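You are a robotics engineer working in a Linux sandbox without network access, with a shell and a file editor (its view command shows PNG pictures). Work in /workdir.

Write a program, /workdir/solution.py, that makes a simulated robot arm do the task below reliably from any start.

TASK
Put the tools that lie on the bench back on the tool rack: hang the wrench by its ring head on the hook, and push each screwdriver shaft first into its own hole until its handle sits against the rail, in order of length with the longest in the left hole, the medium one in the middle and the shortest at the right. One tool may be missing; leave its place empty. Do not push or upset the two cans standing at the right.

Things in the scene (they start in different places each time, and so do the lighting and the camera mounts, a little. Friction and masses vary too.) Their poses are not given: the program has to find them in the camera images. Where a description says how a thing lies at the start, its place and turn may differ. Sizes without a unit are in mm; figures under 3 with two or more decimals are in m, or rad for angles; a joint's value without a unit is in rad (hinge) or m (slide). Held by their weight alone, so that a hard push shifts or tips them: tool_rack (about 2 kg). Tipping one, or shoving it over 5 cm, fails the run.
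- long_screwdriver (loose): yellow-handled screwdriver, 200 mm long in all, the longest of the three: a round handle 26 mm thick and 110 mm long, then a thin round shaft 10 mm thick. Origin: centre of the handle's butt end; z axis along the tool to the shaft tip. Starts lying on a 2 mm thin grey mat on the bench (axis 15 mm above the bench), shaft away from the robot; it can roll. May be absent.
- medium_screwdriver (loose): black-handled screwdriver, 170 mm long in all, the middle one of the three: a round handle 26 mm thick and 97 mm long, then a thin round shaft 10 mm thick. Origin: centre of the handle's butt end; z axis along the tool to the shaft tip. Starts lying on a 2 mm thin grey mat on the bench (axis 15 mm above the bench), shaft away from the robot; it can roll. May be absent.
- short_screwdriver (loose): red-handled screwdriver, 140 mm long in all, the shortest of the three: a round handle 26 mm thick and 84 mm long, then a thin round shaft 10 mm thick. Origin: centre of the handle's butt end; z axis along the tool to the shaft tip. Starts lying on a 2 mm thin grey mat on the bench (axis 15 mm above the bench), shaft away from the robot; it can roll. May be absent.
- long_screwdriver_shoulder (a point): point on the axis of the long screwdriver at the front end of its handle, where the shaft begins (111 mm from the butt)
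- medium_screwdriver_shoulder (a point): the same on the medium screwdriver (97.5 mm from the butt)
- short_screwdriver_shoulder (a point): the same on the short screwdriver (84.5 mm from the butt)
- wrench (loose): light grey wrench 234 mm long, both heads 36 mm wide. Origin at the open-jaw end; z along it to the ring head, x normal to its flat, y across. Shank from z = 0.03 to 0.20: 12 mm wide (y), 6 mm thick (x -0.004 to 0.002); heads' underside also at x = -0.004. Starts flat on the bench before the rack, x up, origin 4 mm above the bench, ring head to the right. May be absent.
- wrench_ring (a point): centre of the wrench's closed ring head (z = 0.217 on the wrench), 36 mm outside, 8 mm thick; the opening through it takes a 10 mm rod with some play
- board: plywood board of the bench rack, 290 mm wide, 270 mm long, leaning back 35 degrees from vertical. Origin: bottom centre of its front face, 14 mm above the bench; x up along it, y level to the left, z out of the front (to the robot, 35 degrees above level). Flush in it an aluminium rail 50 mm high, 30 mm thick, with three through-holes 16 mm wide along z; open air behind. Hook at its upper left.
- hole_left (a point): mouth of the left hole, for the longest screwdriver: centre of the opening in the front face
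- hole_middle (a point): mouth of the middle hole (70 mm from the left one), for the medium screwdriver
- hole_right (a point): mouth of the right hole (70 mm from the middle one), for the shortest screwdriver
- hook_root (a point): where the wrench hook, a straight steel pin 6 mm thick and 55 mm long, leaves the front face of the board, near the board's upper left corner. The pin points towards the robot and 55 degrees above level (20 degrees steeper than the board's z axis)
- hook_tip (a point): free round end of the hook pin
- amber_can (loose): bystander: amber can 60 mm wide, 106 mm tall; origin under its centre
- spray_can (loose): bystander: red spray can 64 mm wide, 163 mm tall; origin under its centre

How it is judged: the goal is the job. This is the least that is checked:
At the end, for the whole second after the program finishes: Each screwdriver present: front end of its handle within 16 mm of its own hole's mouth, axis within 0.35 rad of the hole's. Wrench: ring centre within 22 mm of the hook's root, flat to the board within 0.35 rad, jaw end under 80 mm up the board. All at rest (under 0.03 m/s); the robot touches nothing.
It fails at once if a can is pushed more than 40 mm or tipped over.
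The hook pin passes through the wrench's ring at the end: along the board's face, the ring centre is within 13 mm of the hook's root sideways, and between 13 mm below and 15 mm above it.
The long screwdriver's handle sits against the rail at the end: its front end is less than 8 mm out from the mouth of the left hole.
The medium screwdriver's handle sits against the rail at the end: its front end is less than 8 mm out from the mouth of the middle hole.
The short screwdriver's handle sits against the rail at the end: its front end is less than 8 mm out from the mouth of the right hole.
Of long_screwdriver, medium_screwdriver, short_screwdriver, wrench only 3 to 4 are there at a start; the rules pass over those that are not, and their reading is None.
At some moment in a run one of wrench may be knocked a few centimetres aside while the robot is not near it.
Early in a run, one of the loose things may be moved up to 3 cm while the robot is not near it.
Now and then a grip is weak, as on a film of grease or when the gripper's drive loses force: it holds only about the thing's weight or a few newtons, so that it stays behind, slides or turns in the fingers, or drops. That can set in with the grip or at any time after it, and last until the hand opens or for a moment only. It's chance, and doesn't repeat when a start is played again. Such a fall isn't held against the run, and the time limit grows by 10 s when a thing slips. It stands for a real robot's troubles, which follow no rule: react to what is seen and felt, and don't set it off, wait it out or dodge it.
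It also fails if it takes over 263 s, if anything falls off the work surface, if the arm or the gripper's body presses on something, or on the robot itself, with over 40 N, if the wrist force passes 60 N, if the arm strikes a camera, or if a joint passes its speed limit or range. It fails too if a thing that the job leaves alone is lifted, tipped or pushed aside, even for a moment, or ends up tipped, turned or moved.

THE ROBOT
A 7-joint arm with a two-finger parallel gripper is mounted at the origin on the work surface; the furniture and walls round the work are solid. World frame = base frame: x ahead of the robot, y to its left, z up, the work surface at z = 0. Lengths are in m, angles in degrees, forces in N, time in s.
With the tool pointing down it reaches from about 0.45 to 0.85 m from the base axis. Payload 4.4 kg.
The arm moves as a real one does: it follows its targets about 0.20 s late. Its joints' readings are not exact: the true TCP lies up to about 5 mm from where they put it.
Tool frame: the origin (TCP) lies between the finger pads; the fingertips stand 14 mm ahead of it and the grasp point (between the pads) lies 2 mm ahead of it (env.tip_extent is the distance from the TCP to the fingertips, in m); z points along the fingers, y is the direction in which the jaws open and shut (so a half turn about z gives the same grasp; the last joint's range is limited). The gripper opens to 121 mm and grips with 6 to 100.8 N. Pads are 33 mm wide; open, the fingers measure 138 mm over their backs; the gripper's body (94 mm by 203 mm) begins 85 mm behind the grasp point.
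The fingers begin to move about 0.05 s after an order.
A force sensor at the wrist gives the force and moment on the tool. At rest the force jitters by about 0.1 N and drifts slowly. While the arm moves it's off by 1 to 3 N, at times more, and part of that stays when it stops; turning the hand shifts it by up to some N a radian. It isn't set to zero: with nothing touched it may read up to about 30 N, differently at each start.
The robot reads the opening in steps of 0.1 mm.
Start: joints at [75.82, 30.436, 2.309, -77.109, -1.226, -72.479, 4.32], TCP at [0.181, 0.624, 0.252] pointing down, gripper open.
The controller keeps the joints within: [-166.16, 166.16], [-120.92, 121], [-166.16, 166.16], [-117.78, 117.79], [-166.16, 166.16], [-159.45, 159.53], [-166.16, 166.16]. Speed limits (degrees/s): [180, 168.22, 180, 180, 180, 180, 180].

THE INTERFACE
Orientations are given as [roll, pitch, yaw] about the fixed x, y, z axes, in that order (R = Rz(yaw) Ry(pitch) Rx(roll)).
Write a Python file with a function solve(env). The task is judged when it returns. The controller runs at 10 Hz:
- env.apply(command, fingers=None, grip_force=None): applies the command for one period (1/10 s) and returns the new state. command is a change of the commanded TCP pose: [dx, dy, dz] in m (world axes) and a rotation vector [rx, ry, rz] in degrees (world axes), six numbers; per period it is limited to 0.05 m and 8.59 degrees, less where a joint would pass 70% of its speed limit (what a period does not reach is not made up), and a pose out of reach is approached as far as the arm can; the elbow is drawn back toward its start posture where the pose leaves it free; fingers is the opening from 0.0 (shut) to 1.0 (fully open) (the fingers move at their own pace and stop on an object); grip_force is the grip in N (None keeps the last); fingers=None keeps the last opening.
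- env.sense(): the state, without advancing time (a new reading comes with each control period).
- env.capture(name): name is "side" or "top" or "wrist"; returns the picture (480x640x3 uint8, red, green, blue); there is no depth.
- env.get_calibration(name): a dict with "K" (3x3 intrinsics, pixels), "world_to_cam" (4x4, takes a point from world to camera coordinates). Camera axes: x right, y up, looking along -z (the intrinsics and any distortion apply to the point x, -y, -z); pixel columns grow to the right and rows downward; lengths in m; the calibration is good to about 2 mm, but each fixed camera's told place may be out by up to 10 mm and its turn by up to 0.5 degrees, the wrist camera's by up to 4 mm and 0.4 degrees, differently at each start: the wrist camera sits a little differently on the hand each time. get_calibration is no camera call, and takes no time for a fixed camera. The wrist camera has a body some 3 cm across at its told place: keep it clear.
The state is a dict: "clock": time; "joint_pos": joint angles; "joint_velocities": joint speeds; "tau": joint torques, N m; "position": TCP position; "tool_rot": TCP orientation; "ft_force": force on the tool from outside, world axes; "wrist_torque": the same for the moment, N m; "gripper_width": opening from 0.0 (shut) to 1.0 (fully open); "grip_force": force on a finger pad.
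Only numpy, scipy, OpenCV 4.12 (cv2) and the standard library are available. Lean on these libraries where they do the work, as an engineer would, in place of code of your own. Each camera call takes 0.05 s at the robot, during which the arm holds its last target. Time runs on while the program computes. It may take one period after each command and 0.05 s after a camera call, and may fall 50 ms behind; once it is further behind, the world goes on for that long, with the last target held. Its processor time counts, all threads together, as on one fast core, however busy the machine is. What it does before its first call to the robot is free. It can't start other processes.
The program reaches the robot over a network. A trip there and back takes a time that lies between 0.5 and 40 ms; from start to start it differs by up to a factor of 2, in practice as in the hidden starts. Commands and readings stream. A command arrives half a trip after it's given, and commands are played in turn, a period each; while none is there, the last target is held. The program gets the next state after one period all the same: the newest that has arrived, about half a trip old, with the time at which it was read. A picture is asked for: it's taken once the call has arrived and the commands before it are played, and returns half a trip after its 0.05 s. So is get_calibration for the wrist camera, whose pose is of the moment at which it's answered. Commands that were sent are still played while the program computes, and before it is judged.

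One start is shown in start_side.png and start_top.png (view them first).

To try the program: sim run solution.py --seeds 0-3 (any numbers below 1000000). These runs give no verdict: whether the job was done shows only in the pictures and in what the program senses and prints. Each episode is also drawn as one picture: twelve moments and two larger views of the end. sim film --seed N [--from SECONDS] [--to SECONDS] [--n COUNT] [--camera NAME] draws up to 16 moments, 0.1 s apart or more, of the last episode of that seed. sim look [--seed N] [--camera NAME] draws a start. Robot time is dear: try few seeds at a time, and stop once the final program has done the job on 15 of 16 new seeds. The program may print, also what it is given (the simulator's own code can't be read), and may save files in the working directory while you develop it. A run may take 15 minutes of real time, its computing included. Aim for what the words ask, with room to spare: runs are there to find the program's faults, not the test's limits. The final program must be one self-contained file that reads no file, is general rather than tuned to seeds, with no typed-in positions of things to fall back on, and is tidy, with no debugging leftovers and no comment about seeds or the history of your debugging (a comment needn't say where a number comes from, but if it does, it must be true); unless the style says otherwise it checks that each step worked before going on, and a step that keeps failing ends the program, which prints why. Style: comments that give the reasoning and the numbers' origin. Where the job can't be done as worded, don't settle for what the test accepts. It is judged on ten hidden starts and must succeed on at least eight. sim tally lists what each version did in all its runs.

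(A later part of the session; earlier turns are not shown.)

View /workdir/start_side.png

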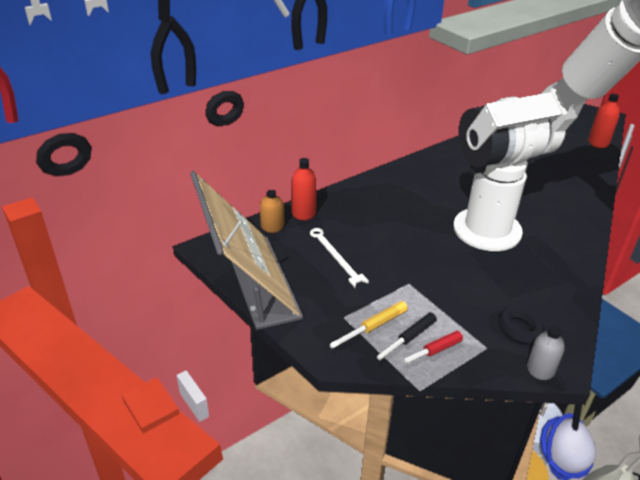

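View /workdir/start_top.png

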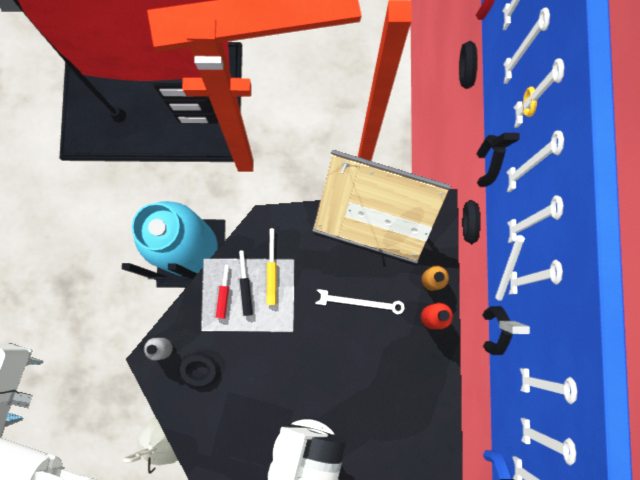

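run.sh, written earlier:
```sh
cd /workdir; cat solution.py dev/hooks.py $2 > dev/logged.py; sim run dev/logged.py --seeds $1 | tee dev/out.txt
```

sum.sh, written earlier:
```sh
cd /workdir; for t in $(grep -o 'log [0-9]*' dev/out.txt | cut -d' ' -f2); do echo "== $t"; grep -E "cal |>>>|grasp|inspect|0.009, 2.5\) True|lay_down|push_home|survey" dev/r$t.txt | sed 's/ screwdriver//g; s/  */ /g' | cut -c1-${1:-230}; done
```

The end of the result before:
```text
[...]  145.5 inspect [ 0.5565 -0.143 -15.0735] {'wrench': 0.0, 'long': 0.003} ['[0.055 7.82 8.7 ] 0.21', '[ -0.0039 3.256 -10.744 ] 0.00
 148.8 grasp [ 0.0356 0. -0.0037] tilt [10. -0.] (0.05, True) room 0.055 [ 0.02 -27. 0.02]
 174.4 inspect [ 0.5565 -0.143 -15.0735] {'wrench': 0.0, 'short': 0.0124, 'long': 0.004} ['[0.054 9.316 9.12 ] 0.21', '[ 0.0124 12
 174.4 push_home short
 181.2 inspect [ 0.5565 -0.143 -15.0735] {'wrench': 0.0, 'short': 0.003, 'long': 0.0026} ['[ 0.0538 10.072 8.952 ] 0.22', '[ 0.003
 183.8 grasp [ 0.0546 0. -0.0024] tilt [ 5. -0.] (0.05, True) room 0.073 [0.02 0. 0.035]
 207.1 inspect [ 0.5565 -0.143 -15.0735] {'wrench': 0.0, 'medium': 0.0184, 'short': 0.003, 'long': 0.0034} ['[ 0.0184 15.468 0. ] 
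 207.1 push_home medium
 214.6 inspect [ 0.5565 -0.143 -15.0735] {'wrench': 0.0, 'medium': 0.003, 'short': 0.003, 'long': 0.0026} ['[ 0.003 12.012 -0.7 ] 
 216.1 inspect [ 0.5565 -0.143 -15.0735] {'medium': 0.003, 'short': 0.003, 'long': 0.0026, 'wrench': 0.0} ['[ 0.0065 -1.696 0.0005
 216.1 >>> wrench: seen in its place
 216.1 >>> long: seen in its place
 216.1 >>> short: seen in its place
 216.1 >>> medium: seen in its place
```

```bash
cd /workdir; grep -n "127.8 insp" dev/r134.txt | grep -o "pic.*"; awk '$1>23&&$1<125' dev/r7042.txt | grep -v fine| cut -c1-250 | sed 's/  */ /g'; awk '$1>36&&$1<58' dev/r1471.txt | cut -c1-120;  awk '$1>66&&$1<86' dev/r822.txt | cut -c1-120; python3 dev/show.py 134 $(grep "127.8 insp" dev/r134.txt | grep -o "[0-9]*$") 7042_7 7042_8 7042_12 7042_21 7042_23
```

View /workdir/dev/m.png

```text
pic 30
 23.5 survey {'long': array([ 0.395, 0.218, 13.712, 0. ]), 'shor': array([ 0.405, 0.173, 18.472, 0. ]), 'wren': array([ 0.41 , -0.061, -89.784, 0. ]), 'medi': array([0.393, 0.074, 1.384, 0. ])} [[0.318, -0.286, 0.163], [0.304, -0.188
 23.5 pick wrench
 29.2 close [ 0.411 -0.0623 0.004 -90.36 0. -0. ] pic 9
 29.2 grasp [ 0.07 0. -0.0164] tilt [-30. 0.] (0.036000000000000004, False) room 0.023 [-1. 0. 0.]
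 36.3 feel (0.012, 4.0) False left mm [-0. 0.2 -0.2] peakF [0.2 0.3 0.5] end [ 0. 0.2 -0.1] fold 0.418
 38.0 feel (0.005, 2.2) True left mm [-0.1 0.4 -5.7] peakF [-0.5 3.8 9.2] end [-0.1 4.2 7.2] fold 0.417
 41.0 lay_down
 45.2 feel (0.012, 2.5) False left mm [ 0. 0.1 -0.2] peakF [-0. 0.3 0.6] end [ 0.1 -0. 0.5] fold 0.482
 45.8 feel (0.04, 10.0) False left mm [-0.1 0.2 0.2] peakF [ 0.1 -0. -0.4] end [ 0.1 -0. -0.4] fold 0.482
 46.1 feel (0.04, 10.0) False left mm [0.1 0.5 0.2] peakF [0.1 0.2 0.2] end [-0.2 0. 0.2] fold 0.482
 46.5 feel (0.04, 10.0) False left mm [-0. 0.3 -0. ] peakF [ 0.4 0. -0.2] end [ 0.2 -0. -0.1] fold 0.482
 47.0 feel (0.04, 10.0) False left mm [-0.1 0.1 -0. ] peakF [ 0.2 -0. -0. ] end [0.2 0.1 0. ] fold 0.482
 47.4 feel (0.04, 10.0) False left mm [-0.1 0.1 -0. ] peakF [ 0.1 -0.1 -0.1] end [ 0.1 -0.1 -0.1] fold 0.482
 47.8 feel (0.04, 10.0) False left mm [-0. 0. -0.] peakF [-0.1 -0.1 -0.1] end [-0.1 -0.1 -0.1] fold 0.482
 49.6 feel (0.012, 4.0) True left mm [-0.4 1.1 -2.1] peakF [-1. 2.5 13. ] end [0.9 0.7 6.6] fold 0.48
 50.8 pick wrench
 57.7 close [ 0.4725 -0.0882 0.004 -84.384 0. -0. ] pic 12
 57.7 grasp [ 0.09 0. -0.01] tilt [ 0. -0.] (0.036000000000000004, True) room 0.005 [ 0.02 24. 0.011]
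 60.8 feel (0.012, 4.0) False left mm [ 0.1 0.2 -0.1] peakF [-0.2 -0.4 0.3] end [-0.1 -0.2 0.3] fold 0.522
 62.7 feel (0.005, 2.2) True left mm [ 0. 0.2 -4.7] peakF [-1.5 2.1 13.6] end [-1. 1.3 9.8] fold 0.521
 67.3 feel (0.012, 6.0) False left mm [-0.1 0.2 -0.2] peakF [-0.2 -0.6 3.3] end [-0.2 -0.6 3.3] fold 0.521
 67.9 >>> wrench: the grip is weak; gripping again
 71.3 feel (0.012, 6.0) True left mm [ -0.2 -0.1 -15.6] peakF [ 0.6 -0.2 1.3] end [0.3 0. 0.9] fold 0.524
 71.9 >>> wrench, attempt 2: the grip is weak
 71.9 recover
 72.9 pick wrench
 75.5 close [ 0.4749 -0.0871 0.004 -84.384 0. -0. ] pic 16
 75.5 grasp [ 0.09 0. -0.01] tilt [ 0. -0.] (0.036000000000000004, True) room 0.004 [ 0.02 24. 0.011]
 78.6 feel (0.012, 4.0) False left mm [ 0. 0.1 -0.1] peakF [ 0.2 0.1 -0.6] end [ 0.3 -0.1 -0.1] fold 0.524
 80.5 feel (0.005, 2.2) True left mm [-0. 0.1 -4.6] peakF [-1.7 1.7 12.9] end [-1.4 1.3 9.8] fold 0.523
 82.9 hold [0.5544 0.5232] 0.74 w 0.011 80 pic 18 [ -9. 35. -10. -109. 9. -37. 60.]
 83.3 hang
 86.6 hold [0.6 0.36] 0.56 w 0.011 80 pic 19 [ 35. 20. -34. -118. 2. -16. 17.]
 88.6 feel (0.015, 4.0) False left mm [ 0.2 0.2 -0.3] peakF [ 0.4 0.6 -0.5] end [ 0.2 0.1 -0.1] fold 0.458
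 90.0 feel (0.03, 5.0) False left mm [ 0.2 0.4 -0.6] peakF [-0.5 0.8 -0.3] end [-0.1 0.3 -0.1] fold 0.463
 90.6 feel (0.015, 3.0) False left mm [-0.7 0.4 -0.7] peakF [0.3 0.4 0.1] end [ 0.4 -0.2 -0.1] fold 0.46
 94.5 inspect [ 0.5565 -0.143 -15.0735] {'wrench': 0.0} ['[ 0.006 -1.84 -0.0002] 0.75'] rackfit [ 0.66 0.28 -0.36] pic 20
 94.5 pick long screwdriver
 97.4 close [ 0.3959 0.2169 0.013 13.4 0. -0. ] pic 22
 97.4 grasp [ 0.018 0. -0.0037] tilt [10. -0.] (0.036, False) room 0.002 [0.02 0. 0. ]
 103.6 feel (0.012, 4.0) False left mm [-0.2 0.1 -0.2] peakF [ 0.2 -0.1 0.5] end [ 0.3 -0.1 -0.1] fold 0.419
 105.6 feel (0.005, 2.2) True left mm [-0.4 0.2 -7.3] peakF [-1.1 0.6 7.6] end [-0.3 0.2 0.3] fold 0.418
 108.1 lay_down
 118.5 feel (0.012, 4.0) True left mm [ 0.3 0.1 -0.5] peakF [-0.8 1.9 12.8] end [-0.3 -0.4 3.4] fold 0.513
 119.7 pick long screwdriver
 122.2 close [ 0.5006 -0.0229 0.013 -94.4 0. -0. ] pic 25
 122.2 grasp [ 0.0445 0. -0.0048] tilt [15. -0.] (0.05, np.True_) room 0.02 [0.0196 0. 0. ]
  37.4    feel (0.005, 2.2) True left mm [ 0.1 -0.  -4.7] peakF [-2.1 -0.4 13.4] end [-1.2 -1.2  9.3] fold 0.47
  39.7    hold [-0.1555  0.616 ] 0.75 w 0.0113 16 pic 11 [  -2.   31.   -7. -116.   25.  -33.   88.]
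  40.1 hang
  45.4    hold [-2.1  -1.96] 0.51 w 0.0088 80 pic 12 [  43.   27.  -41. -118.    6.  -10.   24.]
  46.5    hold [-1.0795 -3.56  ] 0.56 w 0.0088 80 pic 13 [  45.   28.  -43. -118.   12.  -10.   19.]
  47.9    hold [-1.0109  3.0688] 0.52 w 0.0088 80 pic 14 [  40.   27.  -40. -114.   11.  -17.   17.]
  49.0    hold [-0.4973  1.6   ] 0.56 w 0.0088 80 pic 15 [  41.   27.  -41. -115.   11.  -17.   17.]
  51.3    feel (0.015, 4.0) False left mm [ 0.2  0.2 -0.4] peakF [-0.9  0.2 -0.2] end [-0.4 -0.1 -0.5] fold 0.473
  52.7    feel (0.03, 5.0) False left mm [ 0.2  0.3 -0.9] peakF [-0.3  0.9  0.8] end [-0.6  0.1  0.3] fold 0.479
  53.3    feel (0.015, 3.0) False left mm [-0.4  0.9 -1. ] peakF [0.3 0.5 0.7] end [ 0.3 -0.   0.5] fold 0.476
  57.2 inspect [  0.5425  -0.1288 -19.7577] {'wrench': 0.0} ['[ 0.0052  0.096  -0.0003] 0.80'] rackfit [ 0.14  0.07 -0.0
  57.2 pick short screwdriver
  66.9    hold [-1.3704 -2.2976] 0.65 w 0.0251 80 pic 17 [  60.   36.  -28. -117.   29.  -30.    2.]
  66.9       fine [ 0.   -0.04 -0.16  0.27]
  67.3 insert
  73.2    hold [-0.816 -1.904] 0.84 w 0.0251 80 pic 18 [ -5.  36.  -3. -85.   3. -84.   1.]
  73.2       fine [0.58 0.54 0.23 0.27]
  75.8    feel (0.008, 2.2) False left mm [ 0.2  0.  -0.1] peakF [ 0.5  0.2 -0.3] end [0.5 0.2 0. ] fold 0.695
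  76.1    hold [-5.0642 -0.7296] 0.68 w 0.0251 80 pic 19 [ -7.  38.   1. -83.   1. -84.   3.]
  78.1    hold [-0.7754 -1.6544] 0.84 w 0.0251 80 pic 20 [ -7.  35.   1. -86.   1. -84.   3.]
  78.1       fine [0.58 0.55 0.14 0.27]
  80.4    feel (0.008, 2.2) True left mm [ 5.4 -0.7 -3.3] peakF [-5.2  1.1  4.9] end [-2.2  0.3  1.3] fold 0.695
  81.7    hold [-0.7296 -1.5728] 0.84 w 0.0251 80 pic 21 [ -8.  35.   2. -86.   0. -84.   3.]
  81.7       fine [0.61 0.65 0.11 0.27]
  84.3    feel (0.008, 2.2) False left mm [ 0.1  0.1 -0.3] peakF [ 0.3 -0.5  0.2] end [ 0.5 -0.   0. ] fold 0.692
  84.6    hold [-1.176  1.216] 0.71 w 0.0251 80 pic 22 [ -8.  37.   3. -84.  -0. -84.   3.]
  85.9    feel (0.035, 4.0) False left mm [ 0.5  0.1 -0.5] peakF [-0.8 -0.3 -0.7] end [-0.4 -0.   0.1] fold 0.714
```

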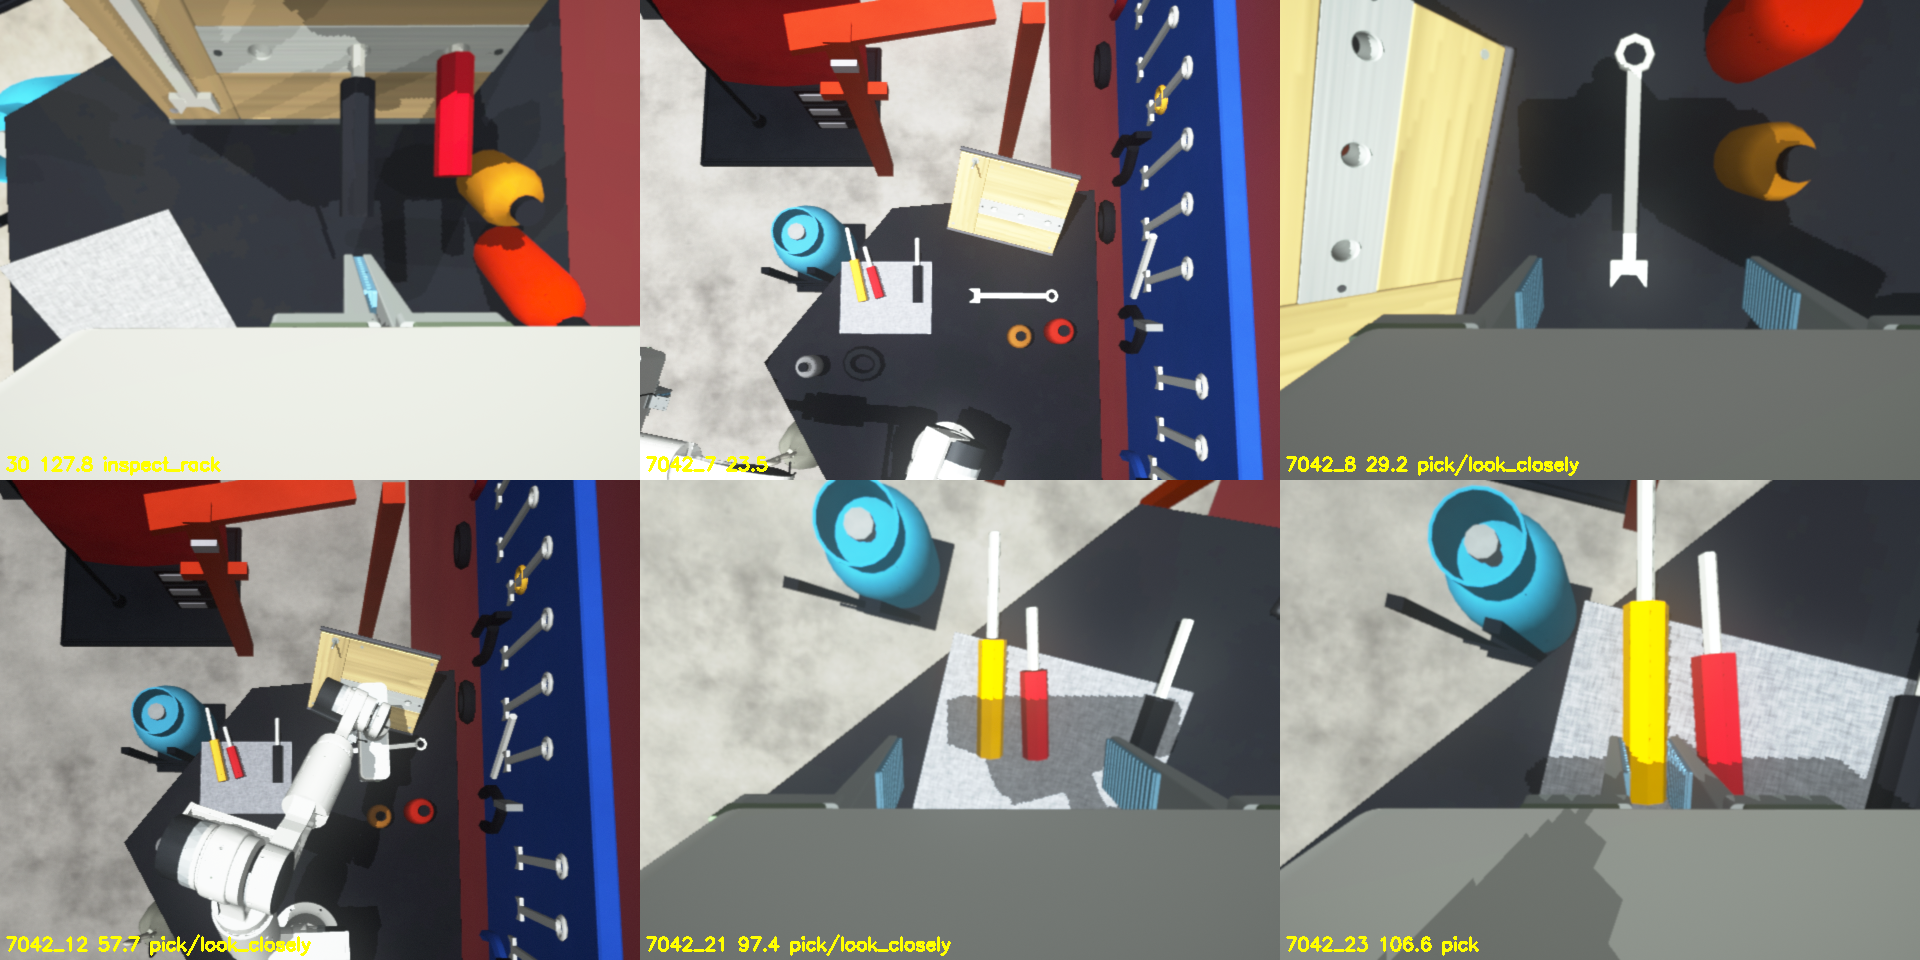

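```bash
cd /workdir; python3 -c "
import pickle,numpy as np,collections
M=collections.defaultdict(float)
for t in (134,1471,822,7042):
  R=pickle.load(open(f'dev/d/{t}.pkl','rb'))
  for s in R['states']: M[s['ctx']]=max(M[s['ctx']],round(abs(s['joint_velocities']).max()))
  Q=np.array([s['joint_pos'] for s in R['states']]);print(Q.min(0).round(1),Q.max(0).round(1))
print(dict(M))"
PYTHONPATH=dev python3 - <<'E'
from ed import *
with Ed() as e:
    e.between("    _, layer, fill, probes = outline(tool)[0]","def match(",'''    _, layer, fill, probes = outline(tool)[0]
    # The shoulder end counts most: it has the light board behind it, the butt the black bench.
    return [(0.25, layer, fill, probes),
            (0.30, layer, None, sides(tool.handle - 0.025, tool.handle - 0.002, 0.013)),
            (0.15, layer, None, face(0, (-0.006, 0, 0.006), -1, 0.013)),
            (0.30, layer, None, face(tool.handle, (-0.006, 0, 0.006), 1, 0.013))]


''')
    e.between("    def inspect_rack","        seen = fit_rack(view, scene.rack, (12",'''    def inspect_rack(self, tool):
        """See whether this tool is on the rack. A screwdriver's fellows are checked with it."""
        scene = self.scene
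        if tool is WRENCH:
            self.inspect_from(HOOK_VIEW, [tool])
            return
        self.inspect_from(RAIL_VIEW, {tool, *scene.racked} - {WRENCH})
        if tool not in scene.racked:  # from the front, the whole handle has the board behind it
            self.inspect_from(HOOK_VIEW, [tool])

    def inspect_from(self, viewpoint, tools):
        arm, scene = self.arm, self.scene
        arm.fingers(0.0)
        self.travel(self.rack_viewpoint(*viewpoint), 0.01)
        view = arm.look()
''')
    e.between("        for tool in tools:\n            scene.racked.pop","        scene.gather_obstacles()\n\n    # ---- Putting",'''        for tool in tools:
            scene.racked[tool] = find_racked(view, tool, scene.board)
            if scene.racked[tool] is None:
                del scene.racked[tool]
''')
    e.r("def find_colour_edges",'''def find_racked(view, tool, board):
    """How far a tool on the rack is out from its seat (0 for the wrench); None if it is not there."""
    def score(trials):
        if tool is WRENCH:  # ring below the root, ring left of it, swing
            below, left, swing = trials.T
            axes = np.c_[np.cos(np.radians(swing)), np.sin(np.radians(swing)), 0 * swing]
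            origins = HOOK_ROOT + np.c_[-below, left, 0.005 + 0 * left] - RING * axes
        else:  # shoulder out from the rail, then sag and swing about the middle of the bore
            out, sag, swing = trials.T
            axes = np.c_[np.tan(np.radians(sag)), np.tan(np.radians(swing)), -1 + 0 * out]
            axes /= np.linalg.norm(axes, axis=1, keepdims=True)
            bore = np.array([HOLE_X, tool.hole_y, -HOLE_DEPTH / 2])
            origins = bore - (HOLE_DEPTH / 2 + out + tool.handle)[:, None] * axes
        return match(view, racked_outline(tool), transform(board, origins), axes @ board[:3, :3].T, 2)

    if tool is WRENCH:  # only places that have the pin inside the ring are tried
        play = np.arange(-0.006, 0.007, 0.002)
        trials, steps = grid(play, play, np.arange(-25, 26.0)), (0.0007, 0.0007, 0.4)
    else:
        outs = np.arange(0, tool.length - tool.handle - 0.02, 0.003)
        trials, steps = grid(outs, np.arange(6, 17, 2.0), np.arange(-8, 9, 2.0)), (0.001, 0.7, 0.7)
    best, quality = climb(score, trials[score(trials).argmax()], steps, 3)
    if quality < 0.48:  # empty places score up to about 0.35, filled ones from 0.6 (measured)
        return None
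    return 0.0 if tool is WRENCH else max(best[0], 0.0)


def find_colour_edges''')
    e.r("self.inspect_rack([WRENCH] if tool is WRENCH else scene.present - {WRENCH})","self.inspect_rack(tool)")
    e.r("self.inspect_rack([lost])","self.inspect_rack(lost)")
    e.r("self.inspect_rack([WRENCH])","self.inspect_rack(WRENCH)")
    # false leads
    e.r("        self.lying = {}  # tool -> pose\n","        self.false_leads = []  # (tool, place) where a closer look did not find that tool\n        self.lying = {}  # tool -> pose\n")
    e.r("            pose = find_lying(view, tool, self.board, self.on_bench, tool in self.handled)\n","""            fallen = tool in self.handled
            pose = find_lying(view, tool, self.board,
                              lambda p: self.on_bench(p) & ~(fallen & self.doubted(tool, p)), fallen)
""")
    e.r("    def find_tools",'''    def doubted(self, tool, points):
        places = np.reshape([place for t, place in self.false_leads if t is tool], (-1, 3))
        return np.any(cdist(points, places) < 0.02, axis=1)

    def find_tools''')
    e.r("""            elif other is tool:
                del scene.lying[tool]
""","""            elif other is tool:
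                if tool not in scene.handled and scene.doubted(tool, [middles[tool]])[0]:
                    continue  # the top camera insists, and is good to 2 mm by now: go by it
                scene.false_leads.append((tool, middles[tool]))
                del scene.lying[tool]
""")
    # shaft grips
    e.r("+ [tool.handle - 0.025]\n","\n            # Failing those: near the shoulder, or by the shaft if a neighbour lies alongside.\n            places += [tool.handle - 0.025, tool.handle + 0.025, tool.length - 0.02]\n")
    e.r(".tolist() \n",".tolist()\n")
    e.r("                for k, opening in enumerate((tool.width + 0.024, tool.width + 0.010)):","                width = 0.010 if place > tool.handle > 0 else tool.width\n                for k, opening in enumerate((width + 0.024, width + 0.009)):")
    e.r("""        self.note_hold()
        arm.move(shift(*(-0.022 * pose[:3, 2])) @ arm.target, 0.04)
        arm.rest()
        check_force()
        if exactly:
            self.check_hold()
""","""        if exactly:
            self.note_hold()
        arm.move(shift(*(-0.022 * pose[:3, 2])) @ arm.target, 0.04)
        arm.rest()
        if exactly:
            self.check_hold()
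        check_force()
""")
    # cans
    e.r("        height = 0.163 if redness[core].max() > 0.5 else 0.125  # covers the amber and the grey one\n","        # The red and the amber can's heights are given; a grey one at the left is measured.\n        height = 0.163 if redness[core].max() > 0.6 else 0.106 if warmth[core].max() > 0.5 else 0.12\n")
    e.r("    cans = []\n    while","    warmth = circle(view.layer(\"wood\"), 10).mean(axis=1)\n    cans = []\n    while")
    e.r("redness[core].max() > 0.6 else 0.106","redness[core].max() > 0.5 else 0.106")
    e.between("        # 32 mm is the widest","        found += [spine(tool, pose) for",'''        for x, y, height in self.cans:  # body and cap, each 6 mm too large for the camera's error
            found += [balls(grid([x], [y], np.linspace(0.02, height - 0.045, 8)), 0.038),
                      balls([(x, y, height - 0.014)], 0.020)]
''')
    # staging
    e.r("            if min(scene.room(hand, 0.06), scene.room(standing, 0.06)) > AMPLE_ROOM:\n                break","""            middle = hand[:3, 3] + (lever - tool.length / 2) * forward
            lying = (facing_down((*middle[:2], tool.height), bearing(sign * forward))
                     @ shift(-tool.length / 2))
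            next_grip = lying @ shift((tool.handle or tool.length) / 2, 0, tool.height - FINGERTIP)
            if all(scene.room(pose, 0.06) > 0.015 for pose in (next_grip, hand, standing)):
                break""")
    e.between("        middle = hand[:3, 3] + (lever - tool.length / 2) * forward\n        scene.lying","        arm.move(arm.target @ shift(z=-0.05)","        scene.lying[tool] = lying\n")
    e.r("up to 25 degrees","up to 30 degrees");e.r("np.clip(droop, -25, 25)","np.clip(droop, -30, 30)");e.r("if droop > 1:","if droop > 8:")
    # pushed back
    e.r("def match_held(self, views, changes):","def match_held(self, views, changes, with_tip=True):")
    e.r("parts = outline(self.held, pivot + 0.022)","parts = outline(self.held, pivot + 0.022)[:None if with_tip else -1]")
    e.r("def search_hold(self, views, droops):","def search_hold(self, views, droops, with_tip=True):")
    e.r("return self.match_held(views, changes)","return self.match_held(views, changes, with_tip)")
    e.r("np.arange(-20, 21, 2.0))","np.arange(-20, 21, 2.0), False)")
    e.r("        self.parking = self.arm.pose  # at its start the arm hides nothing from the top camera\n","        # At its start the arm hides nothing from the top camera. The yaw saves turning back.\n        self.parking = facing_down(self.arm.pose[:3, 3], -30)\n")
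    e.r("FOLD_SLOW)), 0) / 0.04","FOLD_SLOW)), 0) / 0.05")
    e.r("""        arm.feel(scene.seat(tool, 0.001, roll, FULL_SAG) @ grasp, 0.010, 3.0)
        arm.move(before, 0.06)
""","""        for out, speed in ((0.010, 0.02), (0.001, 0.008)):
            if arm.feel(scene.seat(tool, out, roll, FULL_SAG) @ grasp, speed, 3.0):
                break
        arm.move(before, 0.06)
""")
s=open('dev/hooks.py').read().replace("'inspect_rack',lambda","'inspect_from',lambda").replace("_C[-len(a[0]):]","_C[-len(a[1]):]");open('dev/hooks.py','w').write(s)
E
cat > dev/t7.py <<'E'
import sys,pickle,glob;sys.path[:0]=['dev','.']
from solution import *;import solution as S
oc=S.climb;C=[]
def cl(*a):
    r=oc(*a);C.append(f"{r[0][0]*1e3:5.1f}/{r[1]:.2f}");return r
S.climb=cl
for f in sorted(glob.glob('dev/d/*_*.pkl')):
    p=pickle.load(open(f,'rb'))
    if 'inspect' in p['ctx']:
        v=View(p['im'],p['K'],p['cam']);v.unhidden=p['mask'].astype('f4');C.clear()
        for t in TOOLS: find_racked(v,t,board_pose(*p['rack']))
        print(f[6:-4].ljust(8),'hook' if p['hand'][2,0]>0 else 'rail',*C)
E
python3 dev/t7.py
```

```text
[ -14.1    8.7  -52.  -117.7  -23.9  -86.8  -69.6] [ 75.8  49.7  27.1 -77.1  53.4  -3.6 103.7]
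[ -17.1   12.6  -51.4 -117.7  -26.6  -88.3  -35.5] [ 75.8  47.8  27.5 -74.3  48.9 -10.1 104.4]
[ -14.5   11.8  -58.5 -117.7  -20.4  -94.3  -49.3] [ 75.8  47.4  26.1 -72.9  47.4  -7.   91.6]
[ -16.1   11.4  -66.9 -117.7  -19.3  -89.5 -119.7] [ 75.8  61.7  27.1 -74.6  50.5 -10.3  98.6]
{'calibrate/calibrate': 102, 'calibrate/calibrate/look': 2, '': 43, 'pick/look_closely': 75, 'pick/look_closely/look': 2, 'pick': 60, 'pick/feel': 4, 'pick/look': 0.0, 'hang': 54, 'hang/look': 0.0, 'hang/feel': 8, 'hang/let_go': 1, 'inspect_rack': 105, 'inspect_rack/look': 2, 'lay_down': 59, 'lay_down/feel': 6, 'lay_down/let_go': 2, 'insert': 105, 'insert/look': 2, 'insert/feel': 5, 'insert/let_go': 1, 'recover': 12, 'push_home': 53, 'push_home/feel': 1, 'pick/let_go': 0.0}
134_13   hook   5.3/0.77  -3.9/0.00  31.0/0.00  35.4/0.12
134_23   rail   1.8/0.29  -3.9/0.00   3.4/0.75  47.0/0.27
134_30   rail   2.6/0.31  -3.9/0.00   3.0/0.75  17.8/0.67
134_47   hook   4.7/0.75  -3.9/0.00   6.0/0.85  22.6/0.68
1471_16  hook   5.2/0.80  -3.9/0.00  -3.9/0.00  -0.4/0.04
1471_23  rail   0.4/0.27  -3.9/0.00   3.0/0.85  50.4/0.27
1471_30  rail   0.4/0.26  -3.9/0.00   3.4/0.85   3.0/0.90
1471_31  hook   5.7/0.79  -3.9/0.00   6.6/0.89   3.0/0.75
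7042_20  hook   4.7/0.74  43.0/0.00  -3.9/0.00  42.0/0.15
7042_30  rail   6.1/0.32   3.6/0.89  -3.9/0.00  50.0/0.25
7042_37  rail  -0.7/0.30   3.8/0.89  12.4/0.89  53.2/0.28
7042_38  rail   1.6/0.30   4.0/0.89   3.0/0.87  51.0/0.25
7042_45  rail  -0.1/0.30   3.0/0.89   3.0/0.88  19.0/0.85
7042_46  rail   6.1/0.32   3.0/0.89   3.0/0.88   3.0/0.86
7042_47  hook   6.5/0.73   3.0/0.65   2.8/0.87   6.0/0.75
822_13   hook   4.9/0.78  -3.9/0.00  12.0/0.00  20.0/0.13
822_23   rail  -1.0/0.33  36.6/0.89  23.7/0.00  48.0/0.21
822_24   rail   1.0/0.31   2.8/0.89  26.6/0.00  52.0/0.24
822_31   rail  -1.1/0.33   3.0/0.89  12.0/0.88  48.0/0.21
822_32   rail  -0.4/0.32   2.6/0.89   3.0/0.89  52.6/0.27
822_39   rail  -0.7/0.32   2.6/0.89   3.0/0.88   3.3/0.83
822_40   hook   5.2/0.77   4.8/0.65   3.0/0.89   5.6/0.79
```

```bash
cd /workdir; rm dev/d/* dev/r[0-9]*; sed -i 's/grip_force=7/grip_force=6/; s/_MODES=\[8\]/_MODES=[25]/; s/rng.sample(TOOLS\[1:\],2)/[LONG]/; s/_WHEN=(1,4)/_WHEN=(1.5,1.6)/; s/if t is not WRENCH and t not/if t is LONG and t not/; s/shift(.016,0,-.0024)@turn(.y.,-5)/shift(.006,0,-.0037)@turn("y",-10)/' dev/inject2.py; echo "
_pp=Scene.plan_placing
Scene.plan_placing=lambda s,t,g:(.02,0,.05) if t is LONG and g[0,3]<.009 and g[0,2]<0 else _pp(s,t,g)
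TOOLS=(LONG,)" >> dev/inject2.py; bash dev/run.sh 20 dev/inject2.py; cat dev/r[0-9]*.txt | cut -c1-150 | tail -n +5; sed -i 's/_WHEN=(2,7)/_WHEN=(3.2,4.6)/; s/rng.sample(TOOLS,2)/[WRENCH,rng.choice([LONG,MEDIUM])]/' dev/inject.py; bash dev/run.sh 22,24,28 dev/inject.py; bash dev/sum.sh 150
```

```text
seed 20: ran (112.47 s, 1.07 s of it while the program computed)
  peaks (forces smoothed over 0.04 s; joint_speed as a share of its limit): {'wrist_N': 10.49, 'joint_speed': 0.69}
  printed:
    [37] INJECT long screwdriver 25 1.6
    [69] long screwdriver, attempt 1: the tip does not find the hole
    [111] long screwdriver: seen in its place
    log 9693 weak [37.4, 38.6]
seed 20 drawn, picture: /workdir/pics/film_22_20.png
1 run
  22.9 pick long screwdriver
  26.8    close [ 0.3577  0.2175  0.013  19.64    0.     -0.    ] pic 9
  26.8    grasp [ 0.0622  0.     -0.0037] tilt [10. -0.] (0.05, True) room 0.061 [0.02  0.    0.035]
  31.4    feel (0.012, 4.0) False left mm [-0.5 -0.2 -0.2] peakF [-0.6 -0.3 -0.7] end [-0.3 -0.5 -0.3] fold 0.495
  33.1    feel (0.005, 2.2) True left mm [-0.6 -0.2 -5.7] peakF [-1.   0.6 10.7] end [-0.7  0.9  7.6] fold 0.494
  34.1       fine [-0.48  0.   -0.18 -0.  ]
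  35.4    hold [-1.3056 -0.24  ] 0.46 w 0.0249 80 pic 11 [  37.   32.   -4. -115.    6.  -44.    8.]
  35.4       fine [-0.88  0.22 -0.16 -0.  ]
  35.8 insert
  37.3 >>> INJECT long screwdriver 25 1.6
  41.6    hold [1.2504 9.2864] 0.57 w 0.0248 80 pic 12 [-10.  38.   2. -84.   4. -98.   7.]
  41.6       fine [ 0.56  9.24 -0.12 -0.  ]
  42.6    hold [1.2096 9.2272] 0.56 w 0.0248 80 pic 13 [-10.  37.   3. -85.   4. -98.   7.]
  42.6       fine [ 0.62  9.29 -0.12 -0.  ]
  43.9    hold [0.684 0.096] 0.6 w 0.0248 80 pic 14 [ -9.  31.   1. -91.   3. -89.   7.]
  43.9       fine [ 0.08  0.32 -0.14 -0.  ]
  46.2    feel (0.008, 2.2) True left mm [ 6.8 -2.2 -5.4] peakF [-3.8  1.2  3.3] end [ 0.2 -0.  -0.2] fold 0.663
  47.5    hold [ 0.4896 -0.1296] 0.6 w 0.0248 80 pic 15 [ -9.  31.   2. -91.   3. -89.   7.]
  47.5       fine [ 0.03  0.19 -0.14 -0.  ]
  49.6    feel (0.008, 2.2) True left mm [ 6.2 -1.8 -4.4] peakF [-4.   1.8  3.5] end [-0.6  0.6  0.8] fold 0.667
  50.8    hold [ 0.4896 -0.1296] 0.6 w 0.0248 80 pic 16 [-10.  31.   2. -90.   3. -89.   8.]
  50.8       fine [ 0.06  0.34 -0.14 -0.  ]
  52.9    feel (0.008, 2.2) True left mm [ 5.9 -1.7 -4.3] peakF [-4.5  1.5  4. ] end [-0.4  0.   0.3] fold 0.661
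  54.1    hold [0.684 0.   ] 0.6 w 0.0248 80 pic 17 [ -9.  31.   2. -91.   3. -88.   7.]
  54.1       fine [ 0.11  0.34 -0.14 -0.  ]
  56.4    feel (0.008, 2.2) True left mm [ 5.7 -1.6 -4.2] peakF [-3.9  1.4  3.3] end [-0.3  0.1  0.4] fold 0.665
  57.6    hold [ 0.5256 -0.0032] 0.6 w 0.0248 80 pic 18 [ -9.  31.   2. -91.   3. -89.   8.]
  57.6       fine [ 0.06  0.34 -0.15 -0.  ]
  59.9    feel (0.008, 2.2) True left mm [ 5.4 -1.5 -3.9] peakF [-4.5  1.4  3.5] end [-1.1  0.5  0.5] fold 0.664
  61.1    hold [0.684 0.072] 0.6 w 0.0248 80 pic 19 [-10.  31.   2. -91.   3. -89.   7.]
  61.1       fine [ 0.05  0.25 -0.13 -0.  ]
  63.5    feel (0.008, 2.2) True left mm [ 5.1 -1.4 -3.8] peakF [-4.6  1.7  3.2] end [-0.8  0.2  0.2] fold 0.672
  64.8    hold [0.516 0.048] 0.6 w 0.0248 80 pic 20 [-10.  31.   2. -90.   3. -90.   8.]
  64.8       fine [ 0.06  0.42 -0.14 -0.  ]
  67.3    feel (0.008, 2.2) True left mm [ 4.5 -1.2 -3.4] peakF [-3.7  0.8  3.3] end [-0.4  0.2 -0. ] fold 0.659
  68.5    hold [ 0.516  -0.2112] 0.6 w 0.0248 80 pic 21 [ -9.  31.   2. -92.   3. -88.   7.]
  68.5       fine [ 0.06  0.26 -0.13 -0.  ]
  68.9 >>> long screwdriver, attempt 1: the tip does not find the hole
  68.9 recover
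  69.5    hold [ 0.4896 -0.2736] 0.38 w 0.0248 80 pic 23 [ -9.  31.   2. -92.   3. -88.   7.]
  69.5 lay_down
  77.2    feel (0.012, 4.0) True left mm [-0.2  0.2 -8.5] peakF [-0.5  1.3  5.6] end [-0.2 -0.2  1.6] fold 0.583
  78.3 pick long screwdriver
  80.1    close [  0.5607   0.1451   0.013  -96.064    0.      -0.    ] pic 25
  80.1    grasp [ 0.0533  0.     -0.0048] tilt [15. -0.] (0.05, np.True_) room 0.066 [ 0.0199 22.      0.    ]
  85.0    feel (0.012, 4.0) False left mm [-0.1  0.4 -0.3] peakF [-0.2  0.8 -0.2] end [ 0.1 -0.2 -0.2] fold 0.601
  87.0    feel (0.005, 2.2) True left mm [-0.3  0.5 -4.3] peakF [-1.9  1.8  9.8] end [-1.8  2.3  7.5] fold 0.6
  88.0       fine [-1.72 -0.    1.05  0.86]
  89.3    hold [6.5544 3.8032] 0.59 w 0.0251 80 pic 27 [ 27.  41.  -9. -99. -11. -47. 124.]
  89.3       fine [5.33 3.36 1.   0.86]
  90.4    hold [6.144 3.4  ] 0.58 w 0.0251 80 pic 28 [ 28.  42.  -8. -99. -11. -48. 125.]
  90.4       fine [5.49 3.38 0.96 0.86]
  90.8 insert
  96.9    hold [-4.3024  1.36  ] 0.65 w 0.0251 80 pic 29 [  -7.   23.   -0. -101.    2.  -67.    8.]
  96.9       fine [-5.28 -3.58  1.02  0.86]
  98.0    hold [-4.432  -3.5008] 0.66 w 0.0251 80 pic 30 [  -6.   23.   -1. -101.    2.  -68.    8.]
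  98.0       fine [-5.09 -3.44  0.98  0.86]
 100.6    hold [0.457 4.736] 0.51 w 0.0251 80 pic 31 [-24.  26.   3. -98.  20. -72.  -5.]
 100.6       fine [-0.19 -0.04  0.9   0.86]
 103.2    feel (0.008, 2.2) False left mm [ 0.1 -0.  -0.1] peakF [-0.2  0.4 -0.4] end [ 0.2 -0.1 -0. ] fold 0.614
 103.4    hold [0.4714 5.6304] 0.59 w 0.0251 80 pic 32 [-25.  29.   5. -96.  19. -71.  -4.]
 105.9    feel (0.035, 4.0) False left mm [ 0.4  0.  -0.4] peakF [-1.2  0.2 -0.6] end [-0.1  0.4 -0.2] fold 0.664
 107.1    feel (0.007, 2.5) False left mm [ 0.1  0.1 -0.4] peakF [-0.3  0.3  0.3] end [-0.1 -0.1  0. ] fold 0.668
 111.1 inspect [  0.5332  -0.1422 -17.4498] {'long screwdriver': 0.0036} ['[ 0.0036 13.064  -0.952 ] 0.89'] rackfit [ 3.82 -0.02 -1.01] pic 33
 111.1 >>> long screwdriver: seen in its place
seed 22: ran (239.95 s, 5.84 s of it while the program computed)
  peaks (forces smoothed over 0.04 s; joint_speed as a share of its limit): {'wrist_N': 20.58, 'joint_speed': 0.65}
  printed:
    [40] INJECT wrench drop 3.7
    [42] wrench, attempt 1: the ring does not go over the pin
    [92] INJECT long screwdriver drop 4.1
    [94] long screwdriver, attempt 1: it slipped out of the grip
    [120] long screwdriver: the grip is weak; gripping again
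    [146] long screwdriver: the grip is weak; gripping again
    [239] wrench: seen in its place
    [239] long screwdriver: seen in its place
    [239] short screwdriver: seen in its place
    [239] medium screwdriver: seen in its place
    log 1266 weak [40.6, 41.9, 92.5, 93.7, 94.9, 117.0, 118.2, 119.4, 142.6, 143.9, 145.1]
seed 24: ran (219.62 s, 4.82 s of it while the program computed)
  peaks (forces smoothed over 0.04 s; joint_speed as a share of its limit): {'wrist_N': 24.63, 'joint_speed': 0.68}
  printed:
    [42] INJECT wrench drop 3.8
    [44] wrench, attempt 1: it slipped out of the grip
    [168] INJECT medium screwdriver drop 4.0
    [171] medium screwdriver, attempt 1: it slipped out of the grip
    [218] wrench: seen in its place
    [218] long screwdriver: seen in its place
    [218] short screwdriver: seen in its place
    [218] medium screwdriver: seen in its place
    log 8042 weak [42.4, 43.6, 92.6, 169.2, 170.4, 171.6]
seed 28: ran (221.09 s, 3.63 s of it while the program computed)
  peaks (forces smoothed over 0.04 s; joint_speed as a share of its limit): {'wrist_N': 23.94, 'joint_speed': 0.69}
  printed:
    [41] INJECT wrench drop 3.8
    [43] wrench, attempt 1: it slipped out of the grip
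    [148] INJECT medium screwdriver drop 4.5
    [151] medium screwdriver, attempt 1: it slipped out of the grip
    [178] medium screwdriver: the grip is weak; gripping again
    [220] wrench: seen in its place
    [220] long screwdriver: seen in its place
    [220] short screwdriver: seen in its place
    [220] medium screwdriver: seen in its place
    log 4848 weak [41.5, 42.7, 43.9, 148.5, 149.7, 150.9, 152.1, 175.3, 176.5, 177.7]
seed 22 drawn, picture: /workdir/pics/film_25_22.png
seed 24 drawn, picture: /workdir/pics/film_25_24.png
seed 28 drawn, picture: /workdir/pics/film_25_28.png
3 run
== 1266
 0.0 survey {'long': array([ 0.376, 0.181, -4.432, 0. ]), 'shor': array([ 0.399, 0.092, -3.64 , 0. ]), 'wren': array([ 0.434, -0.01 , -108.784, 0. ]),
 18.8 cal [ 0.5515 -0.1459 -14.4637] [ 0. -0.19 -0.28 0.07 0.32 0.16 0.45] [ 0.0758 -0.0237 -0.1986]
 23.4 survey {'long': array([ 0.368, 0.194, -4.6 , 0. ]), 'shor': array([ 0.401, 0.093, -3.856, 0. ]), 'wren': array([ 0.437, -0.01 , -108.784, 0. ]),
 28.1 grasp [ 0.105 0. -0.0127] tilt [-10. -0.] (0.036000000000000004, True) room 0.064 [ 0.02 10. 0.011]
 40.4 >>> INJECT wrench drop 3.7
 42.4 >>> wrench, attempt 1: the ring does not go over the pin
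 46.5 inspect [ 0.5515 -0.1459 -14.4637] {} ['[ 0.008 0.0011 -25.168 ] 0.10'] rackfit [ 0.08 0.03 -0.03] pic 13
 50.2 survey {'long': array([ 0.368, 0.194, -4.64 , 0. ]), 'shor': array([ 0.401, 0.093, -3.544, 0. ]), 'wren': array([ 0.282, 0.023, -25.144, 0. ]), 
 55.5 grasp [ 0.105 0. -0.0127] tilt [-10. -0.] (0.036000000000000004, True) room 0.074 [ 0.02 10. 0.011]
 75.2 inspect [ 0.5515 -0.1459 -14.4637] {'wrench': 0.0} ['[0.0054 0. 0.304 ] 0.76'] rackfit [ 0.46 0.02 -0.11] pic 20
 77.7 grasp [ 0.0622 0. -0.0037] tilt [10. -0.] (0.034999999999999996, True) room 0.018 [0.02 0. 0.035]
 92.2 >>> INJECT long drop 4.1
 93.7 >>> long, attempt 1: it slipped out of the grip
 98.1 inspect [ 0.5515 -0.1459 -14.4637] {'wrench': 0.0} ['[ 0.054 15.4 6. ] 0.01'] rackfit [ 0.1 -0.02 -0.16] pic 25
 99.6 inspect [ 0.5515 -0.1459 -14.4637] {'wrench': 0.0} ['[ -0.0039 3.256 -10.744 ] 0.00'] rackfit [ 0.1 0.44 -0.13] pic 26
 104.2 survey {'long': array([ 0.313, -0.048, -14.36 , 0. ]), 'shor': array([ 0.401, 0.092, -3.64 , 0. ]), 'medi': array([ 0.33 , 0.252, -1.76 , 0. ])
 109.3 grasp [ 0.0622 0. -0.0024] tilt [-5. -0.] (0.05, np.False_) room 0.091 [ 0.0053 15. 0.05 ]
 120.2 >>> long: the grip is weak; gripping again
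 122.1 lay_down
 134.2 grasp [ 0.0622 0. -0.0024] tilt [ 5. -0.] (0.05, True) room 0.019 [0.02 0. 0.05]
 145.8 >>> long: the grip is weak; gripping again
 161.8 inspect [ 0.5515 -0.1459 -14.4637] {'wrench': 0.0, 'long': 0.033} ['[ 0.033 13.3 -1.048] 0.89'] rackfit [ 0.09 0.1 -0.17] pic 38
 164.3 grasp [ 0.0297 0. -0.0024] tilt [ 5. -0.] (0.05, np.True_) room 0.078 [ 0.0132 -21. 0.02 ]
 188.6 inspect [ 0.5515 -0.1459 -14.4637] {'wrench': 0.0, 'long': 0.0334, 'short': 0.0126} ['[ 0.0334 11.928 -1.048 ] 0.89', '[ 0.0126 12.656 1.328 ] 
 188.6 push_home short
 195.5 inspect [ 0.5515 -0.1459 -14.4637] {'wrench': 0.0, 'long': 0.0336, 'short': 0.0036} ['[ 0.0336 11.508 -0.88 ] 0.89', '[ 0.0036 12.012 1.132 ] 0
 199.2 grasp [ 0.0546 0. -0.001 ] tilt [ 0. -0.] (0.05, np.True_) room 0.02 [0.013 0. 0.035]
 222.9 inspect [ 0.5515 -0.1459 -14.4637] {'wrench': 0.0, 'long': 0.033, 'short': 0.003, 'medium': 0.0214} ['[ 0.0214 13.092 -1.3 ] 0.75', '[ 0.033 13
 222.9 push_home medium
 229.3 inspect [ 0.5515 -0.1459 -14.4637] {'wrench': 0.0, 'long': 0.0326, 'short': 0.003, 'medium': 0.0036} ['[ 0.0036 12.24 -0.88 ] 0.81', '[ 0.0326 
 229.3 push_home long
 237.1 inspect [ 0.5515 -0.1459 -14.4637] {'wrench': 0.0, 'long': 0.0036, 'short': 0.003, 'medium': 0.0038} ['[ 0.0038 11.58 -1.3 ] 0.81', '[ 0.0036 1
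 238.6 inspect [ 0.5515 -0.1459 -14.4637] {'wrench': 0.0, 'long': 0.0036, 'short': 0.003, 'medium': 0.0038} ['[0.006 0.0003 0.24 ] 0.73'] rackfit [ 0.
 238.6 >>> wrench: seen in its place
 238.6 >>> long: seen in its place
 238.6 >>> short: seen in its place
 238.6 >>> medium: seen in its place
== 8042
 0.0 survey {'long': array([0.322, 0.259, 1.312, 0. ]), 'shor': array([ 0.392, 0.101, 11.4 , 0. ]), 'wren': array([ 0.495, -0.059, -129.76 , 0. ]), 'm
 19.4 cal [ 0.5496 -0.1362 -16.7977] [ 0. -0.29 -0.24 -0.06 0.31 0.21 0.28] [ 0.0712 -0.0208 -0.1983]
 23.9 survey {'long': array([0.331, 0.242, 1.312, 0. ]), 'shor': array([ 0.402, 0.085, 11.4 , 0. ]), 'wren': array([ 0.505, -0.076, -129.76 , 0. ]), '
 29.7 grasp [ 0.105 0. -0.0127] tilt [-10. -0.] (0.036000000000000004, True) room 0.047 [ 0.02 10. 0.011]
 42.3 >>> INJECT wrench drop 3.8
 44.2 >>> wrench, attempt 1: it slipped out of the grip
 48.3 inspect [ 0.5496 -0.1362 -16.7977] {} ['[ 0.0071 0.0004 -22.304 ] 0.10'] rackfit [-0. 0.12 -0.06] pic 12
 52.0 survey {'long': array([0.332, 0.242, 1.312, 0. ]), 'shor': array([ 0.402, 0.085, 11.4 , 0. ]), 'wren': array([ 0.36 , 0.036, -95. , 0. ]), 'medi
 57.3 grasp [ 0.12 0. -0.0164] tilt [-30. -0.] (0.036000000000000004, True) room 0.025 [ 0.02 13. 0.011]
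 79.5 inspect [ 0.5496 -0.1362 -16.7977] {'wrench': 0.0} ['[0.004 0.0007 0.4 ] 0.77'] rackfit [ 0.08 0.44 -0.2 ] pic 19
 83.0 grasp [ 0.0622 0. -0.0037] tilt [10. -0.] (0.05, True) room 0.052 [0.02 0. 0.035]
 109.4 inspect [ 0.5496 -0.1362 -16.7977] {'wrench': 0.0, 'long': 0.0254} ['[ 0.0254 12.24 -0.7 ] 0.89'] rackfit [ 0.22 0.3 -0.26] pic 27
 109.4 push_home long
 117.0 inspect [ 0.5496 -0.1362 -16.7977] {'wrench': 0.0, 'long': 0.0034} ['[ 0.0034 11.4 -0.7 ] 0.89'] rackfit [ 0.24 0.24 -0.24] pic 28
 119.5 grasp [ 0.0297 0. -0.0024] tilt [ 5. -0.] (0.034999999999999996, np.True_) room 0.015 [ 0.0179 -21. 0.02 ]
 143.8 inspect [ 0.5496 -0.1362 -16.7977] {'wrench': 0.0, 'long': 0.0036, 'short': 0.012} ['[ 0.0036 9.804 -0.252 ] 0.89', '[ 0.012 14.196 1.748] 0.89
 143.8 push_home short
 150.9 inspect [ 0.5496 -0.1362 -16.7977] {'wrench': 0.0, 'long': 0.0026, 'short': 0.003} ['[ 0.0026 11.664 -0.532 ] 0.89', '[ 0.003 12.24 1.12 ] 0.88
 154.2 grasp [ 0.04 0. -0.0024] tilt [ 5. -0.] (0.05, True) room 0.094 [0.02 0. 0. ]
 168.0 >>> INJECT medium drop 4.0
 170.8 >>> medium, attempt 1: it slipped out of the grip
 175.7 inspect [ 0.5496 -0.1362 -16.7977] {'wrench': 0.0, 'long': 0.003, 'short': 0.003} ['[ 0.003 10.98 -0.7 ] 0.89', '[ 0.003 11.148 0.448] 0.88', '
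 177.2 inspect [ 0.5496 -0.1362 -16.7977] {'wrench': 0.0, 'long': 0.003, 'short': 0.003} ['[ 0.052 13.956 -3.232] 0.06'] rackfit [0.22 0.23 0.13] pic 
 181.8 survey {'medi': array([ 0.332, -0.11 , -15.64 , 0. ])} [[0.304, -0.301, 0.163], [0.391, -0.345, 0.106], [0.217, 0.383, 0.12]] -0.401
 186.9 grasp [ 0.0546 0. -0.001 ] tilt [ 0. -0.] (0.05, np.True_) room 0.052 [0.0148 0. 0.035 ]
 208.9 inspect [ 0.5496 -0.1362 -16.7977] {'wrench': 0.0, 'long': 0.003, 'short': 0.003, 'medium': 0.0226} ['[ 0.003 11.232 -0.42 ] 0.89', '[ 0.003 10
 208.9 push_home medium
 216.7 inspect [ 0.5496 -0.1362 -16.7977] {'wrench': 0.0, 'long': 0.003, 'short': 0.003, 'medium': 0.004} ['[ 0.003 11.58 -0.7 ] 0.89', '[ 0.003 11.65
 218.2 inspect [ 0.5496 -0.1362 -16.7977] {'wrench': 0.0, 'long': 0.003, 'short': 0.003, 'medium': 0.004} ['[0.004 0.0014 0.56 ] 0.73'] rackfit [0.28 
 218.2 >>> wrench: seen in its place
 218.2 >>> long: seen in its place
 218.2 >>> short: seen in its place
 218.2 >>> medium: seen in its place
== 4848
 0.0 survey {'long': array([0.432, 0.071, 3.4 , 0. ]), 'shor': array([0.351, 0.212, 1.688, 0. ]), 'wren': array([ 0.486, -0.022, -116.856, 0. ]), 'med
 18.8 cal [ 0.5705 -0.1152 -24.3031] [ 0. -0.36 -0.18 -0.13 0.29 0.31 0.22] [ 0.0733 -0.0218 -0.1981]
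 23.4 survey {'long': array([0.433, 0.056, 3.4 , 0. ]), 'shor': array([0.352, 0.197, 1.688, 0. ]), 'wren': array([ 0.487, -0.037, -116.856, 0. ]), 'me
 29.0 grasp [ 0.105 0. -0.0127] tilt [-10. -0.] (0.036000000000000004, True) room 0.053 [ 0.02 10. 0.011]
 41.4 >>> INJECT wrench drop 3.8
 43.2 >>> wrench, attempt 1: it slipped out of the grip
 48.6 inspect [ 0.5709 -0.1145 -24.8124] {'wrench': 0.0} ['[0.0045 0. 1.304 ] 0.77'] rackfit [ 0.4 0.68 -0.51] pic 12
 50.8 grasp [ 0.0622 0. -0.0048] tilt [15. -0.] (0.05, np.True_) room 0.033 [ 0.0193 22. 0. ]
 70.3 feel (0.008, 2.2) True left mm [ 7.2 -3.3 -5. ] peakF [-4. 1.9 4.4] end [ 0.4 0.1 -0.4] fold 0.666
 79.7 inspect [ 0.5709 -0.1145 -24.8124] {'wrench': 0.0, 'long': 0.0056} ['[ 0.0056 11.4 0. ] 0.89'] rackfit [ 0.65 -0.11 -0.24] pic 20
 79.7 push_home long
 86.0 inspect [ 0.5709 -0.1145 -24.8124] {'wrench': 0.0, 'long': 0.003} ['[ 0.003 10. 0. ] 0.89'] rackfit [ 0.7 -0.13 -0.26] pic 21
 88.4 grasp [ 0.0356 0. -0.0024] tilt [ 5. -0.] (0.05, np.True_) room 0.021 [ 0.0134 -15. 0.02 ]
 112.0 feel (0.008, 2.2) True left mm [ 5.1 -1.8 -3.6] peakF [-2. 0.4 1.8] end [ 0.2 -0.2 0.2] fold 0.701
 116.0 feel (0.008, 2.2) True left mm [ 4.5 -1.7 -3.6] peakF [-2.1 1. 1.6] end [ 0.1 -0. 0.1] fold 0.705
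 124.4 inspect [ 0.5719 -0.1161 -24.1624] {'wrench': 0.0, 'long': 0.004, 'short': 0.0186} ['[0.004 9.76 0. ] 0.89', '[ 0.0186 13.676 1.048 ] 0.88'] ra
 124.4 push_home short
 130.7 inspect [ 0.5722 -0.1165 -23.7449] {'wrench': 0.0, 'long': 0.004, 'short': 0.003} ['[ 0.004 10.18 0. ] 0.89', '[ 0.003 13.736 0.868] 0.85'] rac
 133.7 grasp [ 0.04 0. -0.0024] tilt [ 5. -0.] (0.05, True) room 0.094 [0.02 0. 0. ]
 148.4 >>> INJECT medium drop 4.5
 150.6 >>> medium, attempt 1: it slipped out of the grip
 155.3 inspect [ 0.5722 -0.1165 -23.7449] {'wrench': 0.0, 'long': 0.0034, 'short': 0.0034} ['[ 0.0034 11.944 0. ] 0.89', '[ 0.0504 18.492 8.28 ] 0.35'
 156.9 inspect [ 0.5722 -0.1165 -23.7449] {'wrench': 0.0, 'long': 0.0034, 'short': 0.0034} ['[ 0.047 6.18 -4.18 ] 0.06'] rackfit [-0.24 0.36 0.08] pic
 161.5 survey {'medi': array([ 0.331, -0.054, -21.368, 0. ])} [[0.32, -0.268, 0.163], [0.422, -0.325, 0.106], [0.279, 0.358, 0.12]] -0.402
 166.4 grasp [ 0.0546 0. -0.0024] tilt [-5. -0.] (0.05, np.False_) room 0.062 [0.0056 0. 0.02 ]
 178.2 >>> medium: the grip is weak; gripping again
 180.1 lay_down
 192.7 grasp [ 0.0546 0. -0.0048] tilt [15. -0.] (0.05, np.True_) room 0.067 [0.0198 0. 0. ]
 217.8 inspect [ 0.5722 -0.1165 -23.7449] {'wrench': 0.0, 'long': 0.004, 'short': 0.003, 'medium': 0.0044} ['[ 0.004 10.348 0. ] 0.89', '[ 0.0044 13.2
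 219.8 inspect [ 0.5722 -0.1165 -23.7449] {'wrench': 0.0, 'long': 0.004, 'short': 0.003, 'medium': 0.0044} ['[0.0044 0.0005 1.4 ] 0.76'] rackfit [0.07
 219.8 >>> wrench: seen in its place
 219.8 >>> long: seen in its place
 219.8 >>> short: seen in its place
 219.8 >>> medium: seen in its place
```

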